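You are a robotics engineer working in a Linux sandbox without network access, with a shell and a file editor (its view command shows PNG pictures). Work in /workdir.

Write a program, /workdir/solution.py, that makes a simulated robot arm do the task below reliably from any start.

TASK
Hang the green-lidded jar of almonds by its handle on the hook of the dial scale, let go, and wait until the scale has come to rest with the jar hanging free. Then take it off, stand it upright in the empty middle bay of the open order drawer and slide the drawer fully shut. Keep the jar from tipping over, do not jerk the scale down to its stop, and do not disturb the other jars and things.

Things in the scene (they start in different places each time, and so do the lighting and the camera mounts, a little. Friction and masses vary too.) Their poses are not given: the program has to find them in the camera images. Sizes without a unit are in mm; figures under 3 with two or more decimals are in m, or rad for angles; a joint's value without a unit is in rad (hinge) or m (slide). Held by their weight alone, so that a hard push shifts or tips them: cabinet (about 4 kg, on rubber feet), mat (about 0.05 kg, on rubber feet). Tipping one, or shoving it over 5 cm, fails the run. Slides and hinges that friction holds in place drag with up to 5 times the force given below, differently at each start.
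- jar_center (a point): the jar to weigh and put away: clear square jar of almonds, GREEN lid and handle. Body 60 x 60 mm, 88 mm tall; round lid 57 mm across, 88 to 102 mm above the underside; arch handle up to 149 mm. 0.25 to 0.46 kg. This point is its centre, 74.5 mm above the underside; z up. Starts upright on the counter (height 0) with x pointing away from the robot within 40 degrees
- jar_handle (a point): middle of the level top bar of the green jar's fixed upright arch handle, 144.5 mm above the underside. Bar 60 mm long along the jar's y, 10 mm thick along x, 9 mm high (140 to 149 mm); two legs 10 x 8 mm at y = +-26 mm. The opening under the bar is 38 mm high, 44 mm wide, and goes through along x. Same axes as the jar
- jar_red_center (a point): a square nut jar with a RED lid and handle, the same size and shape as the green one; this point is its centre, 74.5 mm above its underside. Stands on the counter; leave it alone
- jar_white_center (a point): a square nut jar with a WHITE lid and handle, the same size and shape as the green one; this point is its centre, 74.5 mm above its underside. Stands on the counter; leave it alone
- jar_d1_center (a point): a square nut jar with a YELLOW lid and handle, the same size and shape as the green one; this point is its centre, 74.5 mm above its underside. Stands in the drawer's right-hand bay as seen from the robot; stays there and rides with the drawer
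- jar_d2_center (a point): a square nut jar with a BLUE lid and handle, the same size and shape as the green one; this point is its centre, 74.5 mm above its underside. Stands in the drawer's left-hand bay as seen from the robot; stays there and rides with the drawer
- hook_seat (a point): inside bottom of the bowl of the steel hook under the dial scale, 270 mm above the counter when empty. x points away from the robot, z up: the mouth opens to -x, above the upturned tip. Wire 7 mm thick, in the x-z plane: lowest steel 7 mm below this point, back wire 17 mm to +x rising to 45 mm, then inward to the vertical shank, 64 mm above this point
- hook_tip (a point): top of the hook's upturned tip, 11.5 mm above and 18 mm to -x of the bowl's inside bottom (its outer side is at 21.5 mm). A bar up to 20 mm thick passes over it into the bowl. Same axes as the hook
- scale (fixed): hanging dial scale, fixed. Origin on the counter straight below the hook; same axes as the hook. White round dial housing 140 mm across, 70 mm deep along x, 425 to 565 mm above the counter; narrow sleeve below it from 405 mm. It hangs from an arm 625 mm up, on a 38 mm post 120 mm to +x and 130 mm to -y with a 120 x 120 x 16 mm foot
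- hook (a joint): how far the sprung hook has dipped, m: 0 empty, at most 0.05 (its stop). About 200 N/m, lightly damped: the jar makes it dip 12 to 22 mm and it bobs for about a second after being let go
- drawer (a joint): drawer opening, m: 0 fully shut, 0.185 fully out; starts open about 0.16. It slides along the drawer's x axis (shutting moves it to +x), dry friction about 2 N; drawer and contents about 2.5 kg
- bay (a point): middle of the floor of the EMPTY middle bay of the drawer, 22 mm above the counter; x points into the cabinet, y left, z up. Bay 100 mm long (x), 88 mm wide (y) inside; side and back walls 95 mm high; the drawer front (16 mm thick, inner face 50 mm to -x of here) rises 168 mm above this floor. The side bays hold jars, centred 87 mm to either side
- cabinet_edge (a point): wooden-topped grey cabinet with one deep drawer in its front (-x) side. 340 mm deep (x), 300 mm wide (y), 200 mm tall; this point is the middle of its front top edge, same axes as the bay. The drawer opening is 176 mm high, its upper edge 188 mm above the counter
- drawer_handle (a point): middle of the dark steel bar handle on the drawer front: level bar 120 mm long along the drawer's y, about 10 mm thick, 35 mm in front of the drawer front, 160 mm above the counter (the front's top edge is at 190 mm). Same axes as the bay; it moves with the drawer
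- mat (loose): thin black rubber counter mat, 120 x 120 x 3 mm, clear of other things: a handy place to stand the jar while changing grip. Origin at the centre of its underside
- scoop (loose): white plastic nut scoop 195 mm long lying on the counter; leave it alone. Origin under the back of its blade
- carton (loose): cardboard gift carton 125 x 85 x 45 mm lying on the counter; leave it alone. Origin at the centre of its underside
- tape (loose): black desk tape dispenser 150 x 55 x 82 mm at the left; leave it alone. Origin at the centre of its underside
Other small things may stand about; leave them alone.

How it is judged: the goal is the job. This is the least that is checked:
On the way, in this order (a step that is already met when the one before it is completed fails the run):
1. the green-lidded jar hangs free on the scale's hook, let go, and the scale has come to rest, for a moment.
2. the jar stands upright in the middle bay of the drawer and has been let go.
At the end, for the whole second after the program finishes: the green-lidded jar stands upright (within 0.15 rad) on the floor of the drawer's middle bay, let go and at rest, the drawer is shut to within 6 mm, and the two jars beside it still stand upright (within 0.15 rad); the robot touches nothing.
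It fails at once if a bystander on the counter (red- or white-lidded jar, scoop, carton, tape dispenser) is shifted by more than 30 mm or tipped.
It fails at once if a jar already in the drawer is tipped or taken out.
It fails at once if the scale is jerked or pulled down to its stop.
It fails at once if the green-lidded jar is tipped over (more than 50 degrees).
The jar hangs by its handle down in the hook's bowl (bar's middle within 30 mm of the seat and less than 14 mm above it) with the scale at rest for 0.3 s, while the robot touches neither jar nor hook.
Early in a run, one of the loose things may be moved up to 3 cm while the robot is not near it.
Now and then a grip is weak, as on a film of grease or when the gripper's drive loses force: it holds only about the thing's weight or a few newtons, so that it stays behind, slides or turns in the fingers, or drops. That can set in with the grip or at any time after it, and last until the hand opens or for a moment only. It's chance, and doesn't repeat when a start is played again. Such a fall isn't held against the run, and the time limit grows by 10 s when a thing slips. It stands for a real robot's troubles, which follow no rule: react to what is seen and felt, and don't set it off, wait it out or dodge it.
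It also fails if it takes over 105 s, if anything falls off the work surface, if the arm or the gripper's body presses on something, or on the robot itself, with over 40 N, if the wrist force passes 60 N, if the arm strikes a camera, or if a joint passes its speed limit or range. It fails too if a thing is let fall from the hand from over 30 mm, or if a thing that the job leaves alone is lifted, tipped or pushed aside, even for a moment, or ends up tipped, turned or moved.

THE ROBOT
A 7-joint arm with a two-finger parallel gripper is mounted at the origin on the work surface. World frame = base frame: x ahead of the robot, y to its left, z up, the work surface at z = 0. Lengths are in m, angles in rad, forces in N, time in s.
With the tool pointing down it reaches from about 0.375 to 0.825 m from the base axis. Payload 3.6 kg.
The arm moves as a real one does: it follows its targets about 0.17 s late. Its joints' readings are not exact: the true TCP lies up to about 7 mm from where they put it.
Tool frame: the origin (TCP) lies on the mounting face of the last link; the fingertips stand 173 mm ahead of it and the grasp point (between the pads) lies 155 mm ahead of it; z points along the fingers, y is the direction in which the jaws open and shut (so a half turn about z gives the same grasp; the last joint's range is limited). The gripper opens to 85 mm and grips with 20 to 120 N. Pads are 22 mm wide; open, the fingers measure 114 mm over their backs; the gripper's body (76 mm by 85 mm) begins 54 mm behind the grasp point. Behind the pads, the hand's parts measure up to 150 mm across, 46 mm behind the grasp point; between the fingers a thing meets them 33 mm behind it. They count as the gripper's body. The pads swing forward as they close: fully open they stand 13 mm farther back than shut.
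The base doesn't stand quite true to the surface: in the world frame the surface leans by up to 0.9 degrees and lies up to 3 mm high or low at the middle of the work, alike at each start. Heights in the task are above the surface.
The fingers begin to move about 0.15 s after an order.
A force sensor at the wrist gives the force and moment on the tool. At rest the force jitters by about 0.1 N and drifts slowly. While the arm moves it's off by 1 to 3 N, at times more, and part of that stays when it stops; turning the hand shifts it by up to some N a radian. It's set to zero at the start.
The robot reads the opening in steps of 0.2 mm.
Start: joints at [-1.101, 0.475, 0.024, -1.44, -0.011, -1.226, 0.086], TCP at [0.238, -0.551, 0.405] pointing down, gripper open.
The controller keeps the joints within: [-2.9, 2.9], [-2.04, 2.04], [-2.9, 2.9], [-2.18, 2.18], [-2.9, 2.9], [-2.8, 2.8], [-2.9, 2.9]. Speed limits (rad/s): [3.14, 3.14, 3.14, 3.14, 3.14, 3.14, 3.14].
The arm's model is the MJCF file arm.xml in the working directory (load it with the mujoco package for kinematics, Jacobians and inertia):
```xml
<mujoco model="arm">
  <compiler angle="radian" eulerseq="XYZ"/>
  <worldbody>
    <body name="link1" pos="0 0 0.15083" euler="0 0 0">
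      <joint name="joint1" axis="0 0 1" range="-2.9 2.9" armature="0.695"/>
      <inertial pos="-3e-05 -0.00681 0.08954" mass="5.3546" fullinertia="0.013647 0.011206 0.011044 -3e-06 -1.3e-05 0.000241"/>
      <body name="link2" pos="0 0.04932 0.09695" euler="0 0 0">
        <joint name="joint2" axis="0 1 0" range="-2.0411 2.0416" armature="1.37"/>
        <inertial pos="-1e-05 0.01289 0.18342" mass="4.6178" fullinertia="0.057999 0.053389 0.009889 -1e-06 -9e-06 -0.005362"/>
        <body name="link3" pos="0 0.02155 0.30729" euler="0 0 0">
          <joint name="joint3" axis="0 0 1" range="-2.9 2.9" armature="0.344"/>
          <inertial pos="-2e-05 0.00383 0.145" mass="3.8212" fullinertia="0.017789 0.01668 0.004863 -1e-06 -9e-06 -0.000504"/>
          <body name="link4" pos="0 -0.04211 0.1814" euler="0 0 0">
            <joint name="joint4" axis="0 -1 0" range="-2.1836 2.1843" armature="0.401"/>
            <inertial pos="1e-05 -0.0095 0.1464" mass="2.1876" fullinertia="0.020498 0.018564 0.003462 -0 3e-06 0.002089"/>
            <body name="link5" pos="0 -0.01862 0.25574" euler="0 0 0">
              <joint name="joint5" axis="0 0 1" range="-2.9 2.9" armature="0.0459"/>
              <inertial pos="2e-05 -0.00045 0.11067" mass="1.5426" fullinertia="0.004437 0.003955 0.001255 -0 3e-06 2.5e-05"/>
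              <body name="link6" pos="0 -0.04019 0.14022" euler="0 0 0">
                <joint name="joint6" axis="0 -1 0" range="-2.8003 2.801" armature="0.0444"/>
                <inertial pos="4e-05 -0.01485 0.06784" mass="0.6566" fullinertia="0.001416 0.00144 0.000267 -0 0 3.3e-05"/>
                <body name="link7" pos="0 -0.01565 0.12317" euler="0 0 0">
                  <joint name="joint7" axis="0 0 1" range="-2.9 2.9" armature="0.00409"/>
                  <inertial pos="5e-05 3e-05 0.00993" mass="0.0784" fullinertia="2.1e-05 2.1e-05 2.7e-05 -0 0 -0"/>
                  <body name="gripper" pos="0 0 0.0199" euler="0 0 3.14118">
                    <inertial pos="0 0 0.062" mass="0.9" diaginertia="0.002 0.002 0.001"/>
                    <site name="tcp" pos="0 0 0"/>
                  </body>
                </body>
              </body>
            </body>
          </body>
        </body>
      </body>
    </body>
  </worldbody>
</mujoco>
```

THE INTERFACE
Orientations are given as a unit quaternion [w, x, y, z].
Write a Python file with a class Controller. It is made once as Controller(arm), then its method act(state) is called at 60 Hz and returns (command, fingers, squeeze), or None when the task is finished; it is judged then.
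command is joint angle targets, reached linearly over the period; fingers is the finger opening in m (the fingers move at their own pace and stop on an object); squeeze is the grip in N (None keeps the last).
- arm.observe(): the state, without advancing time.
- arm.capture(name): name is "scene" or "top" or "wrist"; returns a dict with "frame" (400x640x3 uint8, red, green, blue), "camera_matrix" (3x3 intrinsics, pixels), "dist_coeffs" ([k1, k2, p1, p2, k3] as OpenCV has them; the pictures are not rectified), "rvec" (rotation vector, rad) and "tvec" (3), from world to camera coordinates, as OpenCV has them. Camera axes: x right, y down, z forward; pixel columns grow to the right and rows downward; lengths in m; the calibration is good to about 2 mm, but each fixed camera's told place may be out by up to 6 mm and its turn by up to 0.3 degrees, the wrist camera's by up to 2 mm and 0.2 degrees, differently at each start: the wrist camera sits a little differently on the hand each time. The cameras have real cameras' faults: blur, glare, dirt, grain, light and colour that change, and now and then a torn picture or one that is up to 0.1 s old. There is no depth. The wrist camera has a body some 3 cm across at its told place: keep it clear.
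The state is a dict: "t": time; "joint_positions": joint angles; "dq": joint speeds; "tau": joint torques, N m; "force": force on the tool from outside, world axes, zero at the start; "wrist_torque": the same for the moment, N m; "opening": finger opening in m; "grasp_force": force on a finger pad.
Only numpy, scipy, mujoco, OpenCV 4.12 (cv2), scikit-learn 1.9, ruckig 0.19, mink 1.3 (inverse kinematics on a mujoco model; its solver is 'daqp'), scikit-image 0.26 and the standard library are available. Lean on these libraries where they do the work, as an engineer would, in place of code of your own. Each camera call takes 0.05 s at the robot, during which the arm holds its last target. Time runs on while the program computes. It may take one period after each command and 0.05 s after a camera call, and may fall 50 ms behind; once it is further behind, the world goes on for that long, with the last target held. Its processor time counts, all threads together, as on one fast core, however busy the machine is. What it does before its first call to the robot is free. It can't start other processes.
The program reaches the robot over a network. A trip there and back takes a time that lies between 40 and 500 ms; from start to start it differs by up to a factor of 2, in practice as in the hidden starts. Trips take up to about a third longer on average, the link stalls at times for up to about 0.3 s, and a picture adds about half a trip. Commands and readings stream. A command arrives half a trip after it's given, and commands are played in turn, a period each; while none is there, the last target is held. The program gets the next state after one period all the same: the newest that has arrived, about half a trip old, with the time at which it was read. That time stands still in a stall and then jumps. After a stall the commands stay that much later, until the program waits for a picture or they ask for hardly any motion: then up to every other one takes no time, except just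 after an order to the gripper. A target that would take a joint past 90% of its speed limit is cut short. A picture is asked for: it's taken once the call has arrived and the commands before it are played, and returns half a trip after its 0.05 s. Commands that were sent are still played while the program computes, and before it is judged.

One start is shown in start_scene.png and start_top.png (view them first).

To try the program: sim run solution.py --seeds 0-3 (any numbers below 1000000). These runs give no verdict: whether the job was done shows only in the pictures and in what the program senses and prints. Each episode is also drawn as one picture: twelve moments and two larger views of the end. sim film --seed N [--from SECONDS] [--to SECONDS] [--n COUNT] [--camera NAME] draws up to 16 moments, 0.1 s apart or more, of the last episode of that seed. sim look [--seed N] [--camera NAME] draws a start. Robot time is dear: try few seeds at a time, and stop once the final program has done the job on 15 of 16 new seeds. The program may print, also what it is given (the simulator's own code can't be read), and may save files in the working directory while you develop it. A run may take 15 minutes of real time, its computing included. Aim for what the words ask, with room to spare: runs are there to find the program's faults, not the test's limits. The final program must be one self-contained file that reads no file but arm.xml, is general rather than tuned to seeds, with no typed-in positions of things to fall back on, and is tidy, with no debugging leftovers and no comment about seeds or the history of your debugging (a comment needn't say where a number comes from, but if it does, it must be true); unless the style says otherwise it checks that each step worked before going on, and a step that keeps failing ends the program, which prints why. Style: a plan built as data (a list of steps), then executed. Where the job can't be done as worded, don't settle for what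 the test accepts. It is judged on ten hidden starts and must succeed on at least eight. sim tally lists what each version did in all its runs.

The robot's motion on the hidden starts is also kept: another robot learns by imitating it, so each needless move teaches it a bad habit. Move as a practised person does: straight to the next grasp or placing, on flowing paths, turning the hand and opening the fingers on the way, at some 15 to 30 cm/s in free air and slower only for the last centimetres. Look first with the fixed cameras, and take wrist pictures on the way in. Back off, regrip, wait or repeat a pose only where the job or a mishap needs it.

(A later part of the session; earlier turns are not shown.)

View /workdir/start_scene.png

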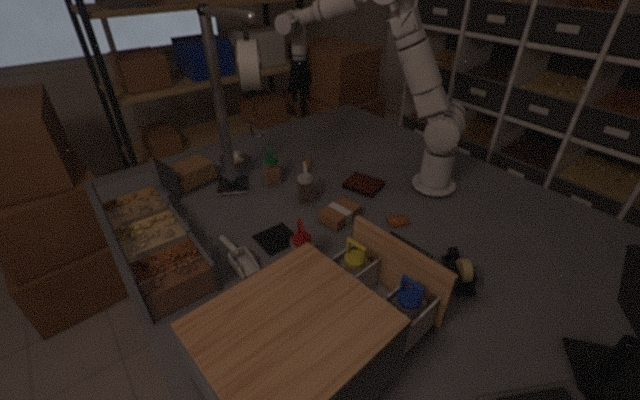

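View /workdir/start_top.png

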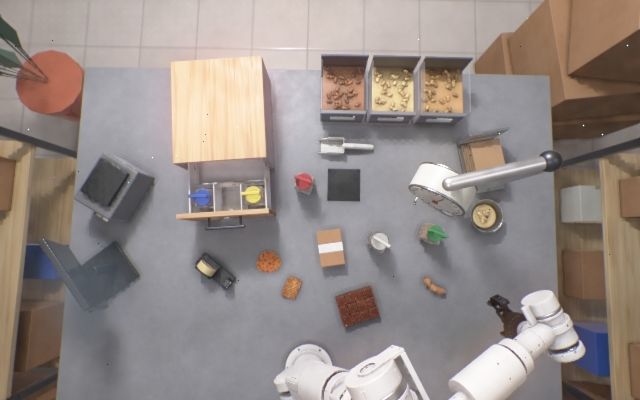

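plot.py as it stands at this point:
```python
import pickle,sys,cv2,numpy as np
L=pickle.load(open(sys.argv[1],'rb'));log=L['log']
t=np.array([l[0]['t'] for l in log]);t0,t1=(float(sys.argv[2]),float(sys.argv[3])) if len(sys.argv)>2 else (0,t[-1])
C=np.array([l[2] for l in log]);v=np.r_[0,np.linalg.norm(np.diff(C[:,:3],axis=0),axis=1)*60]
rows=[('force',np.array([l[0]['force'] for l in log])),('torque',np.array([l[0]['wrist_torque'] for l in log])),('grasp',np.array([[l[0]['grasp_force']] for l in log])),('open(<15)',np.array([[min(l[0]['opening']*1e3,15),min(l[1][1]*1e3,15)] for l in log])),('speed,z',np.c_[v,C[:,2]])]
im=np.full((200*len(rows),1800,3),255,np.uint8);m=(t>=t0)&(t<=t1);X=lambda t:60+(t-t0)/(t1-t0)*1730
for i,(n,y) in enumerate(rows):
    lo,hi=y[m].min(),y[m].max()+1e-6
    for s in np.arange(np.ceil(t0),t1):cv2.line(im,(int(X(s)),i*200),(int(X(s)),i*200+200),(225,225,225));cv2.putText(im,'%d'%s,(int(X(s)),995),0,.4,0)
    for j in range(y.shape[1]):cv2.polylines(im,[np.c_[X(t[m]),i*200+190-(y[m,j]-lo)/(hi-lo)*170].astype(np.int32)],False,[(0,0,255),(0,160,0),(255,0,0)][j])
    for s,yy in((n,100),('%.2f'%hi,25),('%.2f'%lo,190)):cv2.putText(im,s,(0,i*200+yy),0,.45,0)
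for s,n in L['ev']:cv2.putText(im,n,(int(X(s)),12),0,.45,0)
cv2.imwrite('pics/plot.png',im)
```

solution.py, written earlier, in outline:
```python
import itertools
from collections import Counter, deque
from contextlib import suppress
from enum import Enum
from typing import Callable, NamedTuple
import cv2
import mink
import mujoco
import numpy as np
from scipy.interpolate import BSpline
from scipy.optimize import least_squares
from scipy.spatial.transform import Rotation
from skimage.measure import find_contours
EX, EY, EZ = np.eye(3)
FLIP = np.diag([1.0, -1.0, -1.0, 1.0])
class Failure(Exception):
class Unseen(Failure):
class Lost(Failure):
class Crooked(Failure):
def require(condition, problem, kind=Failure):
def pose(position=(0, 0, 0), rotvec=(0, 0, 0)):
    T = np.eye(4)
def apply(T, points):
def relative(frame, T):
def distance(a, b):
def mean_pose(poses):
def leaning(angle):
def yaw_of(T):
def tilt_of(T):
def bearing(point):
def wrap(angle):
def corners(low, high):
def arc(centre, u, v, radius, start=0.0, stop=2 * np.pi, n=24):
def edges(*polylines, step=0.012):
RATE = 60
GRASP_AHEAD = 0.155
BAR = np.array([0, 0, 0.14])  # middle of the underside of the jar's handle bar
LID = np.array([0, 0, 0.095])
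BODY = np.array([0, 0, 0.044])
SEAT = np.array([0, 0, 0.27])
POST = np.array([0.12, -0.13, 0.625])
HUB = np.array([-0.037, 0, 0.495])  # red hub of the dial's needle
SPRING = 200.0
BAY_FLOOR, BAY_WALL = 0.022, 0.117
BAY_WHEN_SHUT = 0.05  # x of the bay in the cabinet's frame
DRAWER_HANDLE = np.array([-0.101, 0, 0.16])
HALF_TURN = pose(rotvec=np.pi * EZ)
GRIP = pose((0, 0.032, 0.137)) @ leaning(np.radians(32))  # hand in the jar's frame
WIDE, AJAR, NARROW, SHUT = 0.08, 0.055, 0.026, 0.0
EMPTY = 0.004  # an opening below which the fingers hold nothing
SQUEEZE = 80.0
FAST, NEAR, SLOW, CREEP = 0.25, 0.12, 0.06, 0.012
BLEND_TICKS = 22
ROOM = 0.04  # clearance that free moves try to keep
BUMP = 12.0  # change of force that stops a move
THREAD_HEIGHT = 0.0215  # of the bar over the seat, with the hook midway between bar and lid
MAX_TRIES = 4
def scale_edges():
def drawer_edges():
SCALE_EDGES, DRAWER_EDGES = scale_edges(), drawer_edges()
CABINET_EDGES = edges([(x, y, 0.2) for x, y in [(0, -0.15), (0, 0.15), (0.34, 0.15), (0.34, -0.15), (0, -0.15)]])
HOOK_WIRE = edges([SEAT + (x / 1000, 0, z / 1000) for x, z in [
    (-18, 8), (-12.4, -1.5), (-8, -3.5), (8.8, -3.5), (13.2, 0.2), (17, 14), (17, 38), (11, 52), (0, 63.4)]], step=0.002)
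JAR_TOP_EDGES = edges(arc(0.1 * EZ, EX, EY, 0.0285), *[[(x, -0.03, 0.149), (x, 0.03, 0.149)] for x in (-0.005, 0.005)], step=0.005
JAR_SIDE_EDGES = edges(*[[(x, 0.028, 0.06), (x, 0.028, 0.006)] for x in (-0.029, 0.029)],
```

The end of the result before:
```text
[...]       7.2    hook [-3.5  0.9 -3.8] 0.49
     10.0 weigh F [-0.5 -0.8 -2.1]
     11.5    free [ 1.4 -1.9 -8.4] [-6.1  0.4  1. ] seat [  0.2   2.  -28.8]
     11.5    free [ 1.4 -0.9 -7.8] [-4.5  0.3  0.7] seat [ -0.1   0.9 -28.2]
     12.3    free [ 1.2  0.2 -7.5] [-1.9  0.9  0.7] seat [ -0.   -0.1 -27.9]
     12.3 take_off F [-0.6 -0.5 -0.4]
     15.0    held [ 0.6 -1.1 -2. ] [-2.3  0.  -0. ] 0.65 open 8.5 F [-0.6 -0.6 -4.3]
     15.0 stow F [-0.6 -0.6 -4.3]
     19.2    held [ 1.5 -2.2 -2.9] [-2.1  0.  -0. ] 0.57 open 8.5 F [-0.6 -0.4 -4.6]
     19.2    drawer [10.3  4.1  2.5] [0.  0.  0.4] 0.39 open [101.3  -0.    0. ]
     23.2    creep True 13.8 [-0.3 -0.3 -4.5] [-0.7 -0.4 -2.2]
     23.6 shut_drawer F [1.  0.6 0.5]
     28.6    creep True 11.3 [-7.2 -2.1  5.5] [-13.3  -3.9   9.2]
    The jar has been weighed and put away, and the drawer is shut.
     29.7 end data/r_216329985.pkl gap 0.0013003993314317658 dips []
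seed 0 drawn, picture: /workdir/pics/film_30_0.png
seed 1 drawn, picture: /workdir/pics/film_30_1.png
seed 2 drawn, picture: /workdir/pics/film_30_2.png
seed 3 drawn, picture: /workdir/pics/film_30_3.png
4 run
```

```bash
cd /workdir; cat > t8.py <<'E'
import solution
from solution import *
import pickle,glob
np.set_printoptions(precision=2,suppress=True,linewidth=220)
j=Job(None);G0=[g.copy() for g in GREEN_PARTS]
d=pickle.load(open(sorted(glob.glob('data/g_*'))[0],'rb'));M=relative(j.kinematics.hand(d['st']['joint_positions']),np.linalg.inv(Picture(d['wrist'][0]).from_world));print((M[:3,3]*1e3),Rotation.from_matrix(M[:3,:3]).as_euler('ZYX',degrees=True))
for f in('216334246','216329228','216329985','215835872','215555651'):
    L=pickle.load(open(f'data/r_{f}.pkl','rb'));V=[]
    for p in L['pics'][1:]:
        if p['step']!='pick_up':break
        P=Picture(p);j.sense(p['st']);T=j.free_jar(P,p['job']['jar']);o=sharp_outline(P,T);V.append((P,o[clear_of_fingers(P,j.felt_hand,j.opening,o)]))
    def res(x,free):
        r=[]
        for P,o in V:r.append(P.distance_outside([(g-LID)*(1+x[6]*free[0])+LID for g in G0],T@pose(LID)@pose(x[:3],x[3:6])@pose(-LID),o)+x[7]*free[1]*100)
        return np.r_[np.concatenate(r),x[3:5]*100]
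    for free in((0,0),(1,0),(0,1),(1,1)):
        r=least_squares(res,np.zeros(8),args=(free,),loss='cauchy',f_scale=.7);print(f,free,'%.1f'%r.cost,r.x[:3]*1e3,np.degrees(r.x[3:6]),r.x[6:]*100)
E
python t8.py; python plot.py data/r_216329985.pkl 7 30
```

View /workdir/pics/plot.png

```text
[  76.11  -25.12 -124.63] [ 90.03   0.01 -17.52]
216334246 (0, 0) 65.8 [-0.74  1.25  0.7 ] [0.74 0.49 0.56] [0. 0.]
216334246 (1, 0) 52.3 [-1.1   3.19  2.31] [-0.33  0.69  0.21] [-2.22  0.  ]
216334246 (0, 1) 40.8 [-1.08  3.1   2.23] [-1.06  0.46 -0.65] [0.   1.44]
216334246 (1, 1) 40.8 [-1.07  2.97  2.12] [-1.06  0.46 -0.67] [0.23 1.52]
216329228 (0, 0) 53.5 [-0.53  3.24  1.64] [ 2.54 -0.33  0.78] [0. 0.]
216329228 (1, 0) 29.8 [-0.95  5.72  3.55] [1.41 0.07 0.11] [-2.96  0.  ]
216329228 (0, 1) 28.7 [-1.    5.51  3.45] [ 1.12  0.07 -0.65] [1.17 1.45]
216329228 (1, 1) 26.9 [-0.99  5.68  3.57] [ 1.04  0.07 -0.3 ] [-1.5  0.8]
216329985 (0, 0) 71.6 [-0.49  0.57  0.26] [0.17 0.62 0.25] [0. 0.]
216329985 (1, 0) 63.3 [-0.84  3.61  2.47] [-0.31  0.47  0.13] [-2.45  0.  ]
216329985 (0, 1) 55.9 [-0.84  3.71  2.77] [-1.32  0.12 -0.57] [0.   1.38]
216329985 (1, 1) 54.1 [-0.8   3.05  2.21] [-0.98  0.15 -0.86] [1.55 1.92]
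215835872 (0, 0) 105.5 [-0.33  0.56  0.4 ] [0.2  0.42 0.25] [0. 0.]
215835872 (1, 0) 89.4 [-0.82  3.    2.1 ] [-0.07  0.52  0.23] [-1.95  0.  ]
215835872 (0, 1) 74.8 [-0.89  2.93  2.15] [-0.93  0.29 -0.42] [0.   1.32]
215835872 (1, 1) 74.8 [-0.87  2.82  2.07] [-0.95  0.29 -0.44] [0.15 1.37]
215555651 (0, 0) 44.5 [-0.33  1.52  0.58] [1.32 0.01 0.19] [0. 0.]
215555651 (1, 0) 28.0 [-0.99  5.94  3.71] [1.26 0.12 0.1 ] [-3.33  0.  ]
215555651 (0, 1) 31.7 [-0.85  4.49  2.7 ] [ 0.99  0.03 -0.57] [-0.   1.2]
215555651 (1, 1) 27.1 [-0.98  5.66  3.54] [ 1.04  0.08 -0.14] [-2.29  0.46]
```

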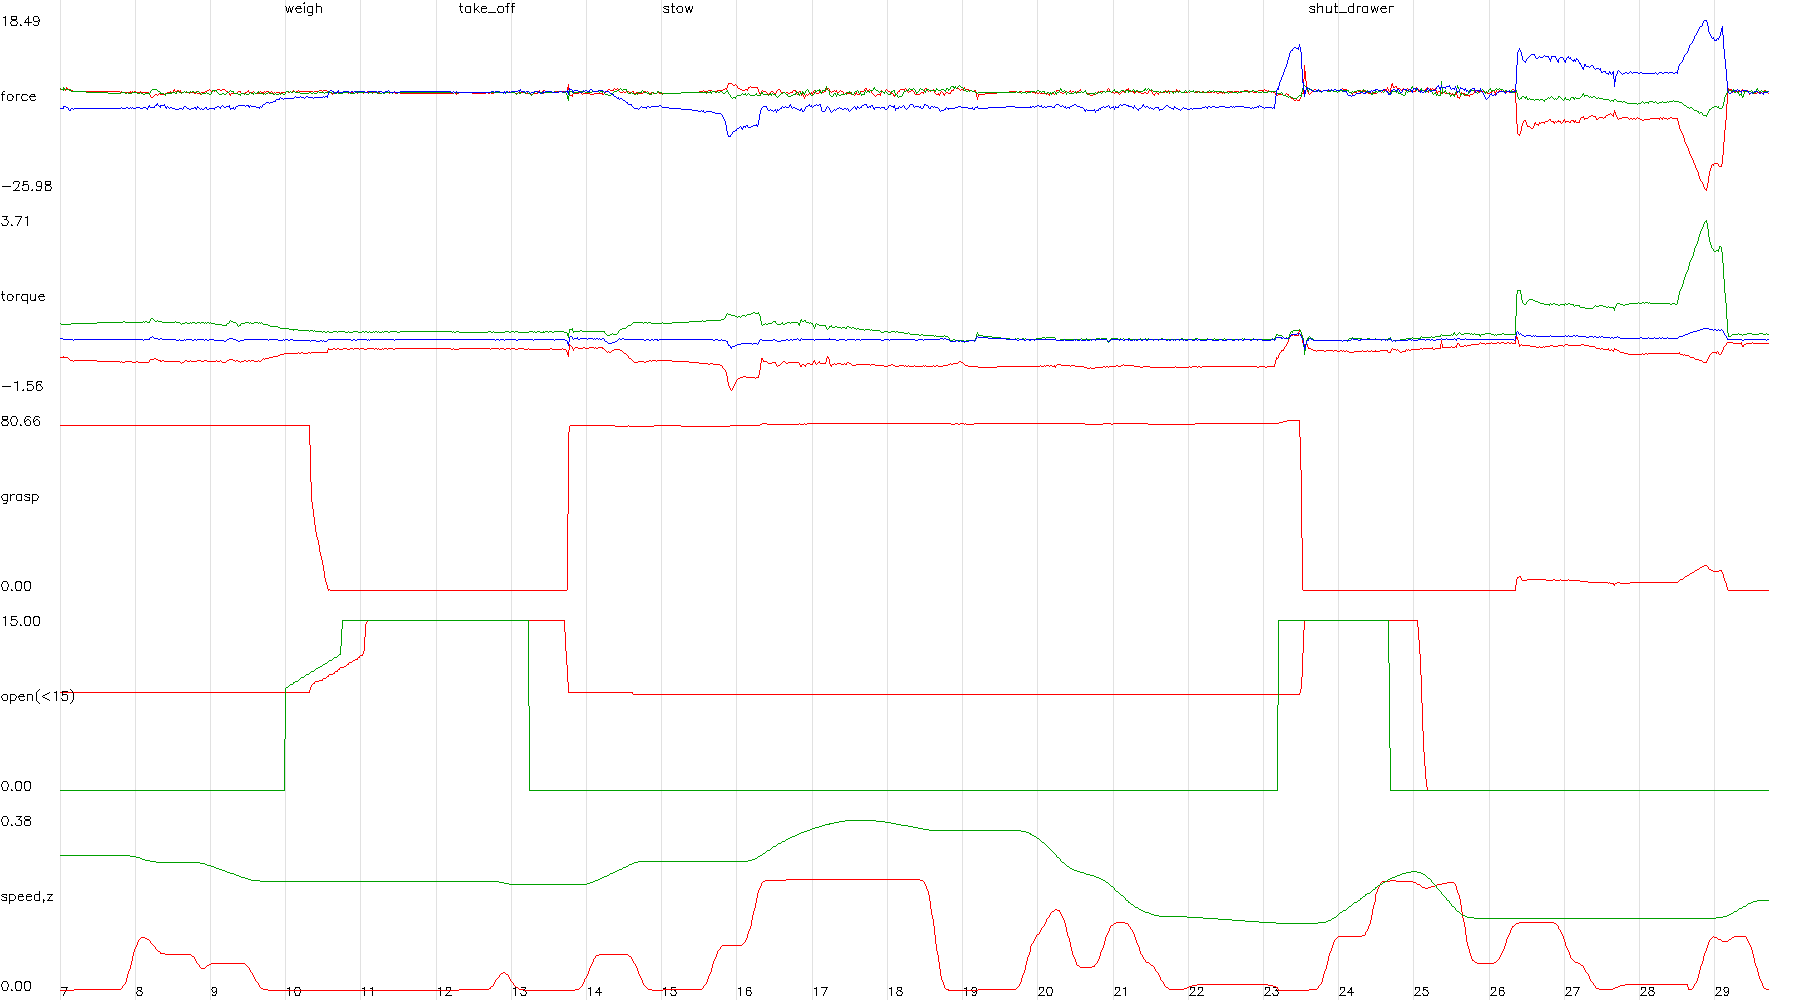

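```bash
cd /workdir; cat > t9.py <<'E'
from solution import *
import pickle,glob
np.set_printoptions(precision=2,suppress=True,linewidth=220)
j=Job(None);S=[]
for f in('216334246','216329228','216329985','215835872','215555651','215865781'):
    L=pickle.load(open(f'data/r_{f}.pkl','rb'));V=[]
    for p in L['pics'][1:]:
        if p['step']!='pick_up':break
        P=Picture(p);j.sense(p['st']);T=j.free_jar(P,p['job']['jar']);o=sharp_outline(P,T);V.append((P,o[clear_of_fingers(P,j.felt_hand,j.opening,o)]))
    S.append((T,V))
def box(lo,hi,c):
    lo,hi=np.array(lo),np.array(hi);return np.vstack([corners(lo+c*(1-e),hi-c*(1-e)) for e in np.eye(3)])
def parts(r,c0,c1,c,t):
    r,c0,c1,c,t=np.array([r,c0,c1,c,t])*1e-3;r+=.0285;t+=.005
    return [np.vstack([arc(z*EZ,EX,EY,rr,n=32) for z,rr in((.088,r-c0),(.088+c0,r),(.102-c1,r),(.102,r-c1))]),box((-t,-.03,.14),(t,.03,.149),c),box((-t,-.03,.1),(t,-.022,.143),c),box((-t,.022,.1),(t,.03,.143),c)]
def res(x):
    G=parts(*x[:5]);r=[]
    for (T,V),y in zip(S,x[5:].reshape(-1,6)):
        r+=[P.distance_outside(G,T@pose(LID)@pose(y[:3]*1e-3,y[3:]*1e-2)@pose(-LID),o) for P,o in V]+[y[3:5]*2]
    return np.concatenate(r)
r=least_squares(res,np.r_[0,1,1,1,0,np.zeros(6*len(S))],loss='cauchy',f_scale=.7,diff_step=None);print(r.cost,r.x[:5]);print(r.x[5:].reshape(-1,6))
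E
python t9.py
```

```text
238.66262399289874 [-0.51  1.5   0.05 -0.   -0.63]
[[-1.06  3.46  1.7  -1.6   0.96 -0.97]
 [-0.89  5.27  2.56  0.96  0.18 -0.91]
 [-1.02  4.22  2.34 -2.03  0.78 -0.76]
 [-0.93  3.85  2.01 -1.43  0.61 -0.71]
 [-0.82  4.71  2.19  0.37  0.17 -1.05]
 [-0.78  5.11  2.39  1.04  0.11 -0.97]]
```

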